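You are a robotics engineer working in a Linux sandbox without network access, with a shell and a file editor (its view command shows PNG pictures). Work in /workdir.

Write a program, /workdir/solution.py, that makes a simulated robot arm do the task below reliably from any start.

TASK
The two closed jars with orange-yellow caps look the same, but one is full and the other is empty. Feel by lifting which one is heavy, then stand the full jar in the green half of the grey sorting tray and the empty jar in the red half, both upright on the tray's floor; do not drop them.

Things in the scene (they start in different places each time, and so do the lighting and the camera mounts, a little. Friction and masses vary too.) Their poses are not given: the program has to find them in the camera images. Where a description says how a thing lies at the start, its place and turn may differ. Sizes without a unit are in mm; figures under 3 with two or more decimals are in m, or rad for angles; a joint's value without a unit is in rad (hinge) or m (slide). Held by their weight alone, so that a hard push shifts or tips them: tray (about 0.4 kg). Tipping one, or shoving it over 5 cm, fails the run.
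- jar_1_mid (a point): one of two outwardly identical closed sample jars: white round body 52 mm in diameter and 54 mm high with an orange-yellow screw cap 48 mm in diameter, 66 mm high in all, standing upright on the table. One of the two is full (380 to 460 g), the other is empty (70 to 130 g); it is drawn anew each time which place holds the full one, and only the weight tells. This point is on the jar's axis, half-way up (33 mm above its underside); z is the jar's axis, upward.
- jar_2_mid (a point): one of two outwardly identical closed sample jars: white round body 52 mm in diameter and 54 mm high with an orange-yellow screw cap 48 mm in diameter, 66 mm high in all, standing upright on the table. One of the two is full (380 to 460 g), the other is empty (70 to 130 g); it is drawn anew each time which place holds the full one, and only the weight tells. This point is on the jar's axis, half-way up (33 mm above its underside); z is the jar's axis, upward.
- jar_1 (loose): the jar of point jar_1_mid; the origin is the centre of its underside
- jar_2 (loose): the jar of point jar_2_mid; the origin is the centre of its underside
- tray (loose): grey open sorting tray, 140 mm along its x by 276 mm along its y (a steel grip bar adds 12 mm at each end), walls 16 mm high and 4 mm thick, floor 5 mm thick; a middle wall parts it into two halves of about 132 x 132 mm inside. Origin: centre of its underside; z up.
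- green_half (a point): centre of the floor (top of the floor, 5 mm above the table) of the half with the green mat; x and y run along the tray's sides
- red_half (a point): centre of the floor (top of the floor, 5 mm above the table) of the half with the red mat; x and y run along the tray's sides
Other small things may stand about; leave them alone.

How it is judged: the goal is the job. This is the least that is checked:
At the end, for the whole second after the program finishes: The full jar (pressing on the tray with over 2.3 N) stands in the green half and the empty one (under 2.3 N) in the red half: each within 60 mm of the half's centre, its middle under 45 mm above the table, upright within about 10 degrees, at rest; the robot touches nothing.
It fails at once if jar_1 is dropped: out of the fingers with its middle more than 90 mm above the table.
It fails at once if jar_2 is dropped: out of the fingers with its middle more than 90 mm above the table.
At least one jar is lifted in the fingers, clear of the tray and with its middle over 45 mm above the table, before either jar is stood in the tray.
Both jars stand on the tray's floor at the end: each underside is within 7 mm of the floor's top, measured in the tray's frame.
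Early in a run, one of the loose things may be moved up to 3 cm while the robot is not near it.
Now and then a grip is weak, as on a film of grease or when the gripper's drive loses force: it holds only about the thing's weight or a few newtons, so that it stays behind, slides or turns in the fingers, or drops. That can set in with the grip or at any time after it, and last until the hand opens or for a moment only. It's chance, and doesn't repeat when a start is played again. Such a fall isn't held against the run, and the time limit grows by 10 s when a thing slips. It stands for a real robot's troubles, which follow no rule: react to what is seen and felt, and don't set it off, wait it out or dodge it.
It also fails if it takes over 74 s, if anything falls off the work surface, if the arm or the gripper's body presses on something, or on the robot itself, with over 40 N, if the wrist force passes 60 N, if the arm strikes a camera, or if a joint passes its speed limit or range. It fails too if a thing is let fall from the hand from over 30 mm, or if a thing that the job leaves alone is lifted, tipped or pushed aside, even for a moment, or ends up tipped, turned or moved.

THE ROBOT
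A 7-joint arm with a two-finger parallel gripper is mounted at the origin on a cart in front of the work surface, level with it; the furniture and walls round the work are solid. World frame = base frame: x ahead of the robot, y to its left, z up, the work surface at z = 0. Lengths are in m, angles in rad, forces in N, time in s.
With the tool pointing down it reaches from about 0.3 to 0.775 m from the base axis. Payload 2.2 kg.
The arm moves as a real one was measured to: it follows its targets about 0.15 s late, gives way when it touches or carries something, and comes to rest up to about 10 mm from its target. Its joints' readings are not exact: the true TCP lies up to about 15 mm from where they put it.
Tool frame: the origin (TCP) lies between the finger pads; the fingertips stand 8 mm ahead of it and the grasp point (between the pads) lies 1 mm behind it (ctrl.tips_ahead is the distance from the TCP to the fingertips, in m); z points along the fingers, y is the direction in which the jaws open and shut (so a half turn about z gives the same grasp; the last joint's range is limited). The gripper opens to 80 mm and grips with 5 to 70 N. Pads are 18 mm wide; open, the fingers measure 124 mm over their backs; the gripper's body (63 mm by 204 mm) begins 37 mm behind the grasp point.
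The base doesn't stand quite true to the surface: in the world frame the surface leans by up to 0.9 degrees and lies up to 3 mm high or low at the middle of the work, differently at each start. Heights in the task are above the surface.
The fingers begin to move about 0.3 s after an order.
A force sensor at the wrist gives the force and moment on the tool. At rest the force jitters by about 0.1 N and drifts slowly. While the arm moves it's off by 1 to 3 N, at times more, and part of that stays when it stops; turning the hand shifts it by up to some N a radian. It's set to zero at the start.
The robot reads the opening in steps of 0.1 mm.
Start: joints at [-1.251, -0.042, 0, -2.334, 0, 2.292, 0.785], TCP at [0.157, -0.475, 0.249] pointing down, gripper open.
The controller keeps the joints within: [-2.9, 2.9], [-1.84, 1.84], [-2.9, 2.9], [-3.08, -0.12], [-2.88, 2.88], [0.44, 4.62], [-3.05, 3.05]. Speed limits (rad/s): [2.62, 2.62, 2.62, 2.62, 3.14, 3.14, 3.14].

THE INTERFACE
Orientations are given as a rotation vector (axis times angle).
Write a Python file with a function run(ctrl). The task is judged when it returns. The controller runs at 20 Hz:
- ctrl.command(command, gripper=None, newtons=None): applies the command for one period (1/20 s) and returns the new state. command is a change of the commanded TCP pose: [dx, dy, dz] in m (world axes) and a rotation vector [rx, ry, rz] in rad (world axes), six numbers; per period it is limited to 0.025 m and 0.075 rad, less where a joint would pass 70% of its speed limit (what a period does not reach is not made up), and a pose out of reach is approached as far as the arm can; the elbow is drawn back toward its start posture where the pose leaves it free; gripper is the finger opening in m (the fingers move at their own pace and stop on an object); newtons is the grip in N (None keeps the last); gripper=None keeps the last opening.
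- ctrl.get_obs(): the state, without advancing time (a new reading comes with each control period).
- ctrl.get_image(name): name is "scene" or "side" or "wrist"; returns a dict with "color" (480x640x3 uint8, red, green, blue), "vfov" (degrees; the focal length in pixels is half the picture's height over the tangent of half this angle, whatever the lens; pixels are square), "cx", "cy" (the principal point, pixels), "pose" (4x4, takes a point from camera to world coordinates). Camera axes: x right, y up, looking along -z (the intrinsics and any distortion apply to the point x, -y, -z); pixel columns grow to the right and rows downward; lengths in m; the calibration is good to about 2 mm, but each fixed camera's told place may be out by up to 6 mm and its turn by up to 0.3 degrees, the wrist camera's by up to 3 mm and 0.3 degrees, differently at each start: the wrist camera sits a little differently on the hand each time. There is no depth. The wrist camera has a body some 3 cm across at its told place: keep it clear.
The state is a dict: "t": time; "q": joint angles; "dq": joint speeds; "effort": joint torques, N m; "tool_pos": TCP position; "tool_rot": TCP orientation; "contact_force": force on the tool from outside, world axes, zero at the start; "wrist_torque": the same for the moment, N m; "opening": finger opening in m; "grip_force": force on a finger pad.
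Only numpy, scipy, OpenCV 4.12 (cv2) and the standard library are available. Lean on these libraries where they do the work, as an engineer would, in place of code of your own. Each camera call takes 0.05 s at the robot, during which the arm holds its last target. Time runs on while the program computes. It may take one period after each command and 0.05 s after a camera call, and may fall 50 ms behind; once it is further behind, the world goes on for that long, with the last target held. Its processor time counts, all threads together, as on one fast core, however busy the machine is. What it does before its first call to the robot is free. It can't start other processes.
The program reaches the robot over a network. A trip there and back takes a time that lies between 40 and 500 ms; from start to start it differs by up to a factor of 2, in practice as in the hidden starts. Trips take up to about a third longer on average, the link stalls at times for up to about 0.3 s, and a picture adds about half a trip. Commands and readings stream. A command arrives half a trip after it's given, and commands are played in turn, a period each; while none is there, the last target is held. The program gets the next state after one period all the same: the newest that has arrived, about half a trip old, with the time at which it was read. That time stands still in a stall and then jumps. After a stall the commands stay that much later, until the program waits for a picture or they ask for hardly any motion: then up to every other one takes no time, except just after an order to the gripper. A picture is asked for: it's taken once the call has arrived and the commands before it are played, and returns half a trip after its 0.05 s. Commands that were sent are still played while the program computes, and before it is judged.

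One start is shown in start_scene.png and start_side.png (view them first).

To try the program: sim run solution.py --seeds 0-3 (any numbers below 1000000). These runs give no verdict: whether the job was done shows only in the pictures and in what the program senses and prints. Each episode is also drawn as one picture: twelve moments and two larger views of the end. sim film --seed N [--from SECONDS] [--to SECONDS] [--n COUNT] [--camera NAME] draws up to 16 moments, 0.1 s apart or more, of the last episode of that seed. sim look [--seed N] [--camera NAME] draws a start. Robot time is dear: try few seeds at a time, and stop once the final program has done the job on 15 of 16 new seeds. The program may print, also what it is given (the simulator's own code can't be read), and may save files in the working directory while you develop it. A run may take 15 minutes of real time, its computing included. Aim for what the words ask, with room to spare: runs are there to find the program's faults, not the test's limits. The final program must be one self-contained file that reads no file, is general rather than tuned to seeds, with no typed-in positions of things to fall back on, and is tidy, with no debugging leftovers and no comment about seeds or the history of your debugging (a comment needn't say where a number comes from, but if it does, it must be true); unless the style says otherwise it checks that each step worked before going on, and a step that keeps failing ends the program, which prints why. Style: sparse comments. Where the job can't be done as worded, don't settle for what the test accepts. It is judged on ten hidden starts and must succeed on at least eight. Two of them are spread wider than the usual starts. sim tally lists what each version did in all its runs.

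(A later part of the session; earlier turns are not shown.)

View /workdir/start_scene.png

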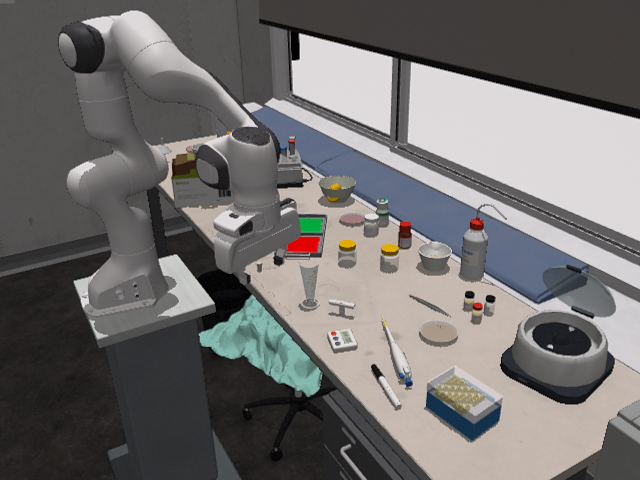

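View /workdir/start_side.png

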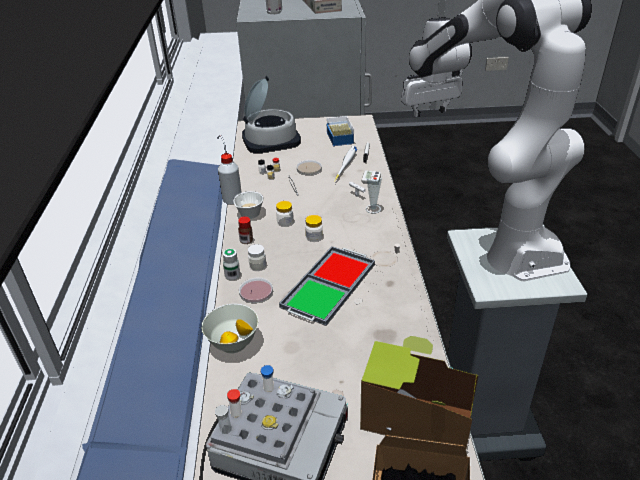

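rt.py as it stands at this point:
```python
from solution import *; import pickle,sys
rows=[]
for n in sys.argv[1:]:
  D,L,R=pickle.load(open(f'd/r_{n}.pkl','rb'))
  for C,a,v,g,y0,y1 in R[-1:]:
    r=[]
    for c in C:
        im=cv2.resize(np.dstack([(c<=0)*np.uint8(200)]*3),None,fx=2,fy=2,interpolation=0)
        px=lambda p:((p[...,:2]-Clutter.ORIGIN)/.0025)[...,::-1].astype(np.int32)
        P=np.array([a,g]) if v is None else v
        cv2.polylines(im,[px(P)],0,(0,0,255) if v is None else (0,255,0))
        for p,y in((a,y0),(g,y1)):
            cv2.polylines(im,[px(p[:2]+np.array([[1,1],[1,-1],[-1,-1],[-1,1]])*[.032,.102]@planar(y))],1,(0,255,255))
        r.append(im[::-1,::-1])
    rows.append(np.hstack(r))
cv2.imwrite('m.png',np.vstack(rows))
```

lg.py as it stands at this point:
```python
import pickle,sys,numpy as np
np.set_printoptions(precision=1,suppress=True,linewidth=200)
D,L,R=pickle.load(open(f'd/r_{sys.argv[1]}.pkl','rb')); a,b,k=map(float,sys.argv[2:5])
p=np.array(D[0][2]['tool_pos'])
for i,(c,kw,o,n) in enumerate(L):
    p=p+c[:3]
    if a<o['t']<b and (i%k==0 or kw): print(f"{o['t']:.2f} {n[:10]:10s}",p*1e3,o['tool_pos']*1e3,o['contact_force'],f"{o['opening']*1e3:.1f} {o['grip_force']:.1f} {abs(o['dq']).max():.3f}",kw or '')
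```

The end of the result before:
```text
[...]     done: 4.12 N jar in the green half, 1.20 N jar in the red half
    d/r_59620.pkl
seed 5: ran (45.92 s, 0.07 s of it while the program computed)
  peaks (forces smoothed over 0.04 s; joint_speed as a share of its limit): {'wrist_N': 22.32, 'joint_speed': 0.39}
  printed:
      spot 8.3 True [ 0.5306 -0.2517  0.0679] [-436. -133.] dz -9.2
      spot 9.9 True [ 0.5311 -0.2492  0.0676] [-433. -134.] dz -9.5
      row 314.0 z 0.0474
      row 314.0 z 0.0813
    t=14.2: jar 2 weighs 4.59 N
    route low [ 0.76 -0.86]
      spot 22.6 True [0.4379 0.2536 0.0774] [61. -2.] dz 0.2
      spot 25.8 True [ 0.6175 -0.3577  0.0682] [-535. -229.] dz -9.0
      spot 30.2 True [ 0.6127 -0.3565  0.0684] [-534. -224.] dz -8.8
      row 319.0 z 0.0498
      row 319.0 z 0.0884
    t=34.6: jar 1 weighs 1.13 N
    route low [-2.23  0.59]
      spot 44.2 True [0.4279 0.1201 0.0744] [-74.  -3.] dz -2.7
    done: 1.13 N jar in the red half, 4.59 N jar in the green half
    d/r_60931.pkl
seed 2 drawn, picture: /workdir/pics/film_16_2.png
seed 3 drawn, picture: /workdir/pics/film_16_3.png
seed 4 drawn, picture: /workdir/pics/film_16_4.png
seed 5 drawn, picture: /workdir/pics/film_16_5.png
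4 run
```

```bash
cd /workdir; python3 rt.py 60042 56481 59620 60931; python3 lg.py 56481 10.2 16 2; echo; python3 lg.py 60931 15 23 3
```

View /workdir/m.png

View /workdir/pics/film_16_5.png

```text
10.22 close_hand [490.7 -61.3  49.7] [485.4 -63.   51.1] [-0.2 -0.2 -0.3] 80.5 0.0 0.013 {'gripper': 0.0, 'newtons': 45.0}
10.31 force      [490.7 -61.3  49.7] [485.8 -63.   51.3] [-0.4 -0.4 -0.2] 80.5 0.0 0.003 
10.41 force      [490.7 -61.3  49.7] [485.9 -63.   51.3] [-0.3 -0.2 -0.3] 80.5 0.0 0.001 
10.51 force      [490.7 -61.3  49.7] [485.9 -63.   51.3] [-0.3 -0.2 -0.3] 80.5 0.0 0.001 
10.61 wait_until [490.7 -61.3  49.7] [485.9 -63.   51.3] [-0.2 -0.2 -0.2] 78.3 0.0 0.001 
10.71 wait_until [490.7 -61.3  49.7] [485.9 -63.   51.3] [-0.4 -0.1 -0.1] 69.6 0.0 0.002 
10.81 wait_until [490.7 -61.3  49.7] [485.9 -63.   51.3] [-0.4 -0.1 -0.2] 59.8 0.0 0.003 
10.90 wait_until [490.7 -61.3  49.7] [485.9 -63.   51.3] [-0.3 -0.5 -0.5] 50.7 10.8 0.006 
11.27 move       [490.7 -61.3  49.9] [485.9 -63.   51.3] [-0.6 -0.2 -0.1] 49.6 45.0 0.001 
11.37 move       [490.7 -61.3  52.6] [485.9 -63.   51.3] [-0.5 -0.  -0. ] 49.6 45.0 0.001 
11.46 move       [490.7 -61.3  58.8] [485.9 -63.   51.4] [-0.6 -0.3 -0.4] 49.6 45.0 0.002 
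11.56 move       [490.7 -61.3  66.4] [486.2 -63.   51.5] [-0.7  0.  -1.6] 49.6 45.0 0.014 
11.66 move       [490.7 -61.3  74.1] [487.9 -63.2  52.5] [-0.2 -0.3 -1.7] 49.6 45.0 0.041 
11.76 move       [490.7 -61.3  81.7] [490.8 -63.6  55.9] [-0.  -0.  -2.4] 49.6 45.0 0.099 
11.86 move       [490.7 -61.3  89. ] [494.2 -64.2  62.5] [ 0.2  0.2 -2.5] 49.6 45.0 0.166 
11.94 move       [490.7 -61.3  93.5] [496.1 -64.5  69.2] [ 0.4  0.8 -1.6] 49.6 45.0 0.200 
12.06 move       [490.7 -61.3  94.7] [497.5 -64.7  79. ] [-0.3 -0.1 -1.6] 49.6 45.0 0.204 
12.16 wait_until [490.7 -61.3  94.7] [497.4 -64.7  85.9] [ 0.  -0.3 -0.9] 49.6 45.0 0.157 
12.27 wait_until [490.7 -61.3  94.7] [496.2 -64.5  89.7] [-0.5  0.1 -0.6] 49.6 45.0 0.061 
12.35 wait_until [490.7 -61.3  94.7] [495.3 -64.3  89.9] [-0.1  0.1 -1.1] 49.6 45.0 0.020 
12.46 force      [490.7 -61.3  94.7] [494.3 -64.2  89.2] [-0.3 -0.2 -1.6] 49.6 45.0 0.008 
12.56 force      [490.7 -61.3  94.7] [494.1 -64.1  89.2] [-0.1 -0.1 -1.3] 49.6 45.0 0.002 
12.65 force      [490.7 -61.3  94.7] [494.1 -64.1  89.2] [-0.3 -0.1 -1.5] 49.6 45.0 0.002 
12.76 force      [490.7 -61.3  94.7] [494.1 -64.1  89.1] [-0.4 -0.  -1.3] 49.7 24.4 0.005 
12.86 force      [490.7 -61.3  94.7] [494.1 -64.   89.2] [-0.6 -0.2 -0.7] 43.7 0.0 0.008 
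12.96 wait_until [490.7 -61.3  94.7] [494.2 -64.   89.2] [-0.2  0.  -0.3] 23.7 0.0 0.001 
13.06 wait_until [490.7 -61.3  94.7] [494.1 -64.   89.2] [-0.3 -0.1 -0.5] 5.2 0.0 0.002 
13.16 wait_until [490.7 -61.3  94.7] [494.2 -64.   89.2] [-0.4  0.  -0.4] 0.6 0.0 0.001 
13.25 wait_until [490.7 -61.3  94.7] [494.2 -64.   89.2] [-0.2 -0.  -0.4] 0.4 0.0 0.001 
13.36 move       [490.7 -61.3  95.6] [494.2 -64.   89.2] [-0.3  0.  -0.3] 0.4 0.0 0.001 
13.46 move       [490.7 -61.3  99.1] [494.2 -64.   89.2] [-0.2  0.  -0.4] 0.4 0.0 0.001 
13.56 move       [490.7 -61.3 103.2] [494.2 -64.   89.3] [-0.5 -0.  -0.8] 0.4 0.0 0.004 
13.66 move       [490.7 -61.3 105.4] [494.6 -64.1  90.2] [-0.3 -0.  -0.5] 0.4 0.0 0.038 
13.76 open_hand  [490.7 -61.3 105.7] [495.2 -64.2  93. ] [-0.8 -0.7  0.1] 0.4 0.0 0.092 {'gripper': 0.08}
13.87 wait_until [490.7 -61.3 105.7] [495.7 -64.3  97.6] [-0.7 -0.7 -0.2] 0.4 0.0 0.101 
13.97 wait_until [490.7 -61.3 105.7] [495.9 -64.3 100.8] [-0.5  0.  -0.1] 0.4 0.0 0.057 
14.06 wait_until [490.7 -61.3 105.7] [495.8 -64.2 101.5] [-0.8  0.1  0.2] 0.4 0.0 0.010 
14.16 wait_until [490.7 -61.3 105.7] [495.3 -64.1 101.2] [-0.6  0.1 -0.1] 1.1 0.0 0.009 
14.24 wait_until [490.7 -61.3 105.7] [495.  -64.1 101. ] [-0.3  0.  -0.6] 7.4 0.0 0.003 
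14.36 wait_until [490.7 -61.3 105.7] [495.  -64.1 101. ] [-0.3  0.  -0.3] 18.6 0.0 0.002 
14.46 wait_until [490.7 -61.3 105.7] [495.  -64.1 101. ] [-0.2  0.  -0.3] 28.6 0.0 0.001 
14.55 wait_until [490.7 -61.3 105.7] [495.  -64.1 101. ] [-0.2 -0.1 -0.4] 37.8 0.0 0.002 
14.66 wait_until [490.7 -61.3 105.7] [495. -64. 101.] [-0.3  0.  -0.3] 48.6 0.0 0.001 
14.77 wait_until [490.7 -61.3 105.7] [495. -64. 101.] [-0.4 -0.  -0.4] 59.4 0.0 0.001 
14.87 wait_until [490.7 -61.3 105.7] [495. -64. 101.] [-0.4 -0.1 -0.4] 69.4 0.0 0.001 
14.93 move       [490.7 -61.3 106.1] [495. -64. 101.] [-0.3  0.  -0.3] 76.0 0.0 0.002 
14.93 move       [490.7 -61.3 111.4] [495. -64. 101.] [-0.3  0.  -0.3] 76.0 0.0 0.002 
15.17 move       [490.7 -61.3 123.2] [495. -64. 101.] [-0.3  0.2 -0.3] 79.9 0.0 0.001 
15.26 move       [490.7 -61.3 136.7] [495. -64. 101.] [-0.3  0.  -0.3] 80.0 0.0 0.002 
15.36 move       [490.7 -61.3 145.5] [495. -64. 101.] [-0.3  0.  -0.3] 80.0 0.0 0.001 
15.45 move       [490.7 -61.3 147.7] [495.2 -64.  102. ] [-0.8  0.1 -0.8] 80.0 0.0 0.065 
15.55 wait_until [490.7 -61.3 147.7] [495.8 -64.2 107.9] [ 0.6  0.1 -2.2] 80.0 0.0 0.225 
15.65 wait_until [490.7 -61.3 147.7] [496.9 -64.6 120.5] [1.5 0.7 0.1] 80.0 0.0 0.355 
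15.76 wait_until [490.7 -61.3 147.7] [497.3 -64.8 136.5] [-0.1 -0.4  0.1] 80.0 0.0 0.322 
15.87 wait_until [490.7 -61.3 147.7] [496.6 -64.5 146.4] [ 0.  -0.2  0.6] 80.0 0.0 0.136 
15.96 wait_until [490.7 -61.3 147.7] [495.5 -64.2 147.6] [ 0.4 -0.3 -0.2] 80.0 0.0 0.028 

15.10 move       [ 486.4 -233.7   90.2] [ 530.4 -251.2   78.7] [ 1.6  0.3 -4.5] 50.1 45.0 0.255 
15.22 move       [ 473.9 -210.7   90. ] [ 513.  -247.9   76.3] [-1.3 -1.7 -4.8] 50.1 45.0 0.515 
15.38 move       [ 473.4 -184.1   89.8] [ 488.3 -235.2   76.2] [-0.3 -1.6 -5.8] 50.1 45.0 0.621 
15.55 move       [ 478.7 -158.    89.5] [ 475.  -211.9   78.9] [-1.7 -0.  -5.3] 50.1 45.0 0.480 
15.69 move       [ 486.4 -132.5   89.3] [ 474.1 -192.4   80.7] [ 0.1 -2.1 -5.4] 50.1 45.0 0.728 
15.84 move       [ 495.3 -107.3   89.1] [ 478.2 -164.5   80.1] [ 0.5 -2.6 -5.1] 50.1 45.0 0.850 
15.99 move       [504.6 -82.3  88.9] [ 485.6 -136.3   79.9] [-0.7 -1.2 -5. ] 50.1 45.0 0.850 
16.14 move       [513.8 -57.3  88.7] [ 492.7 -110.6   80.2] [-0.1 -0.8 -4. ] 50.1 45.0 0.836 
16.27 move       [522.6 -32.1  88.5] [498.5 -88.1  80.9] [ 0.9 -1.4 -4.9] 50.1 45.0 0.835 
16.43 move       [530.6  -6.6  88.3] [506.8 -62.5  83.7] [ 0.7 -0.8 -4.6] 50.1 45.0 0.832 
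16.57 move       [537.5  19.2  88.1] [514.3 -38.3  86.7] [ 0.8  0.  -6.4] 50.1 45.0 0.823 
16.75 move       [542.8  45.3  87.9] [523.7  -7.2  87.7] [-0.7 -0.4 -3.6] 50.1 45.0 0.809 
16.88 move       [546.2  71.8  87.7] [530.   13.9  86.7] [-0.5 -0.8 -4.7] 50.1 45.0 0.804 
17.04 move       [546.9  98.4  87.5] [536.7  42.5  85.6] [ 0.7 -0.  -3. ] 50.1 45.0 0.801 
17.20 move       [544.3 125.   87.2] [540.8  70.3  85.3] [ 1.1 -1.2 -5.4] 50.1 45.0 0.799 
17.34 move       [538.1 150.8  87. ] [541.9  95.2  85. ] [-0.1 -1.3 -2.3] 50.1 45.0 0.798 
17.49 move       [527.8 175.4  86.8] [540.3 121.7  84.4] [-0.3 -0.2 -3.1] 50.1 45.0 0.798 
17.64 move       [513.7 198.   86.6] [535.1 147.7  83.6] [-1.1 -0.6 -4.3] 50.1 45.0 0.798 
17.78 move       [496.4 218.3  86.4] [527.2 171.4  83. ] [ 0.4  1.2 -6.4] 50.1 45.0 0.799 
17.94 move       [476.4 235.9  86.2] [516.2 196.7  81.9] [ 0.5 -1.3 -5.3] 50.1 45.0 0.792 
18.09 move       [455.2 251.   86. ] [501.1 217.9  77.8] [ 2.1  0.7 -4.3] 50.1 45.0 0.788 
18.25 move       [442. 259.  86.] [481.5 237.4  73.5] [-0.5  0.5 -5.5] 50.1 45.0 0.783 
18.39 wait_until [440.3 260.   85.9] [461.5 252.1  73.2] [ 0.1  0.9 -3.2] 50.1 45.0 0.733 
18.53 wait_until [440.3 260.   85.9] [443.9 261.7  74.8] [-0.3  0.  -5.6] 50.1 45.0 0.440 
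18.68 wait_until [440.3 260.   85.9] [437.8 262.7  76.7] [-0.8  0.6 -4.5] 50.1 45.0 0.095 
18.85 force      [440.3 260.   85.9] [439.4 259.3  77.4] [ 0.3 -0.3 -4.4] 50.1 45.0 0.015 
19.00 touch_down [440.3 260.   84.2] [439.5 259.2  77.4] [-0.1  0.1 -4.5] 50.1 45.0 0.011 
19.14 touch_down [440.3 260.   78.9] [439.5 259.1  77.4] [ 0.1 -0.3 -4.4] 50.1 45.0 0.009 
19.28 touch_down [440.3 260.   73.7] [439.4 259.   77.2] [ 0.3  0.1 -4.3] 50.1 45.0 0.019 
19.44 touch_down [440.3 260.   68.4] [437.8 257.9  75.7] [ 0.2 -0.3 -4. ] 50.1 45.0 0.056 
19.57 touch_down [440.3 260.   63.2] [436.3 256.9  73.8] [ 0.2  0.  -4.1] 50.1 45.0 0.069 
19.74 touch_down [440.3 260.   57.9] [435.6 256.2  68.6] [ 0.3 -0.1 -4.3] 50.1 45.0 0.092 
19.88 touch_down [440.3 260.   52.7] [435.1 255.8  63. ] [ 0.4  0.1 -4.9] 50.1 45.0 0.094 
20.04 touch_down [440.3 260.   47.4] [434.8 255.8  57.9] [-0.6 -1.2  3.6] 50.1 45.0 0.099 
20.19 touch_down [440.3 260.   42.2] [435.6 256.2  57.8] [-1.  -1.2  3.9] 50.1 45.0 0.029 
20.34 move       [440.3 260.   45.4] [436.2 256.6  57.6] [-1.7 -1.8  9.1] 50.1 45.0 0.033 
20.49 move       [440.3 260.   52.2] [436.9 257.   57.4] [-2.3 -1.9 13. ] 50.1 45.0 0.026 
20.64 open_hand  [440.3 260.   53.6] [437.  257.1  57.4] [-2.4 -2.1 12.2] 50.1 45.0 0.012 {'gripper': 0.08}
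20.78 wait_until [440.3 260.   53.6] [437.2 257.2  57.6] [-1.6 -1.6  7.2] 50.1 45.0 0.014 
20.94 wait_until [440.3 260.   53.6] [437.3 257.2  57.6] [-1.5 -1.4  7. ] 50.1 45.0 0.010 
21.09 wait_until [440.3 260.   53.6] [437.3 257.3  57.6] [-1.1 -1.4  6.5] 50.3 24.2 0.010 
21.23 wait_until [440.3 260.   53.6] [436.7 257.1  56.5] [ 0.6 -0.2  0.2] 60.9 0.0 0.018 
21.40 wait_until [440.3 260.   53.6] [436.3 257.1  55.8] [ 0.3 -0.1  0.2] 76.9 0.0 0.008 
21.55 move       [440.3 260.   59.3] [436.3 257.   55.8] [ 0.3 -0.3  0.3] 79.8 0.0 0.009 
21.69 move       [440.3 260.   82.9] [436.3 256.9  55.8] [ 0.3 -0.2  0.1] 80.0 0.0 0.009 
21.84 move       [440.3 260.  116.6] [436.9 257.3  56.2] [ 0.2 -0.3 -0.2] 80.0 0.0 0.037 
21.99 move       [440.3 260.  140.2] [442.6 261.1  65.9] [-0.1 -1.1 -1. ] 80.0 0.0 0.270 
22.14 move       [440.3 260.  145.9] [447.3 264.8  96.4] [ 0.7  0.7 -1.6] 80.0 0.0 0.591 
22.29 wait_until [440.3 260.  145.9] [447.9 265.5 132.9] [0.8 1.4 2.1] 80.0 0.0 0.466 
22.44 wait_until [440.3 260.  145.9] [444.6 263.1 147.8] [-0.1 -0.4  1.6] 80.0 0.0 0.086 
22.59 wait_until [440.3 260.  145.9] [441.1 260.8 145.2] [-0.4 -0.8 -0.2] 80.0 0.0 0.039
```

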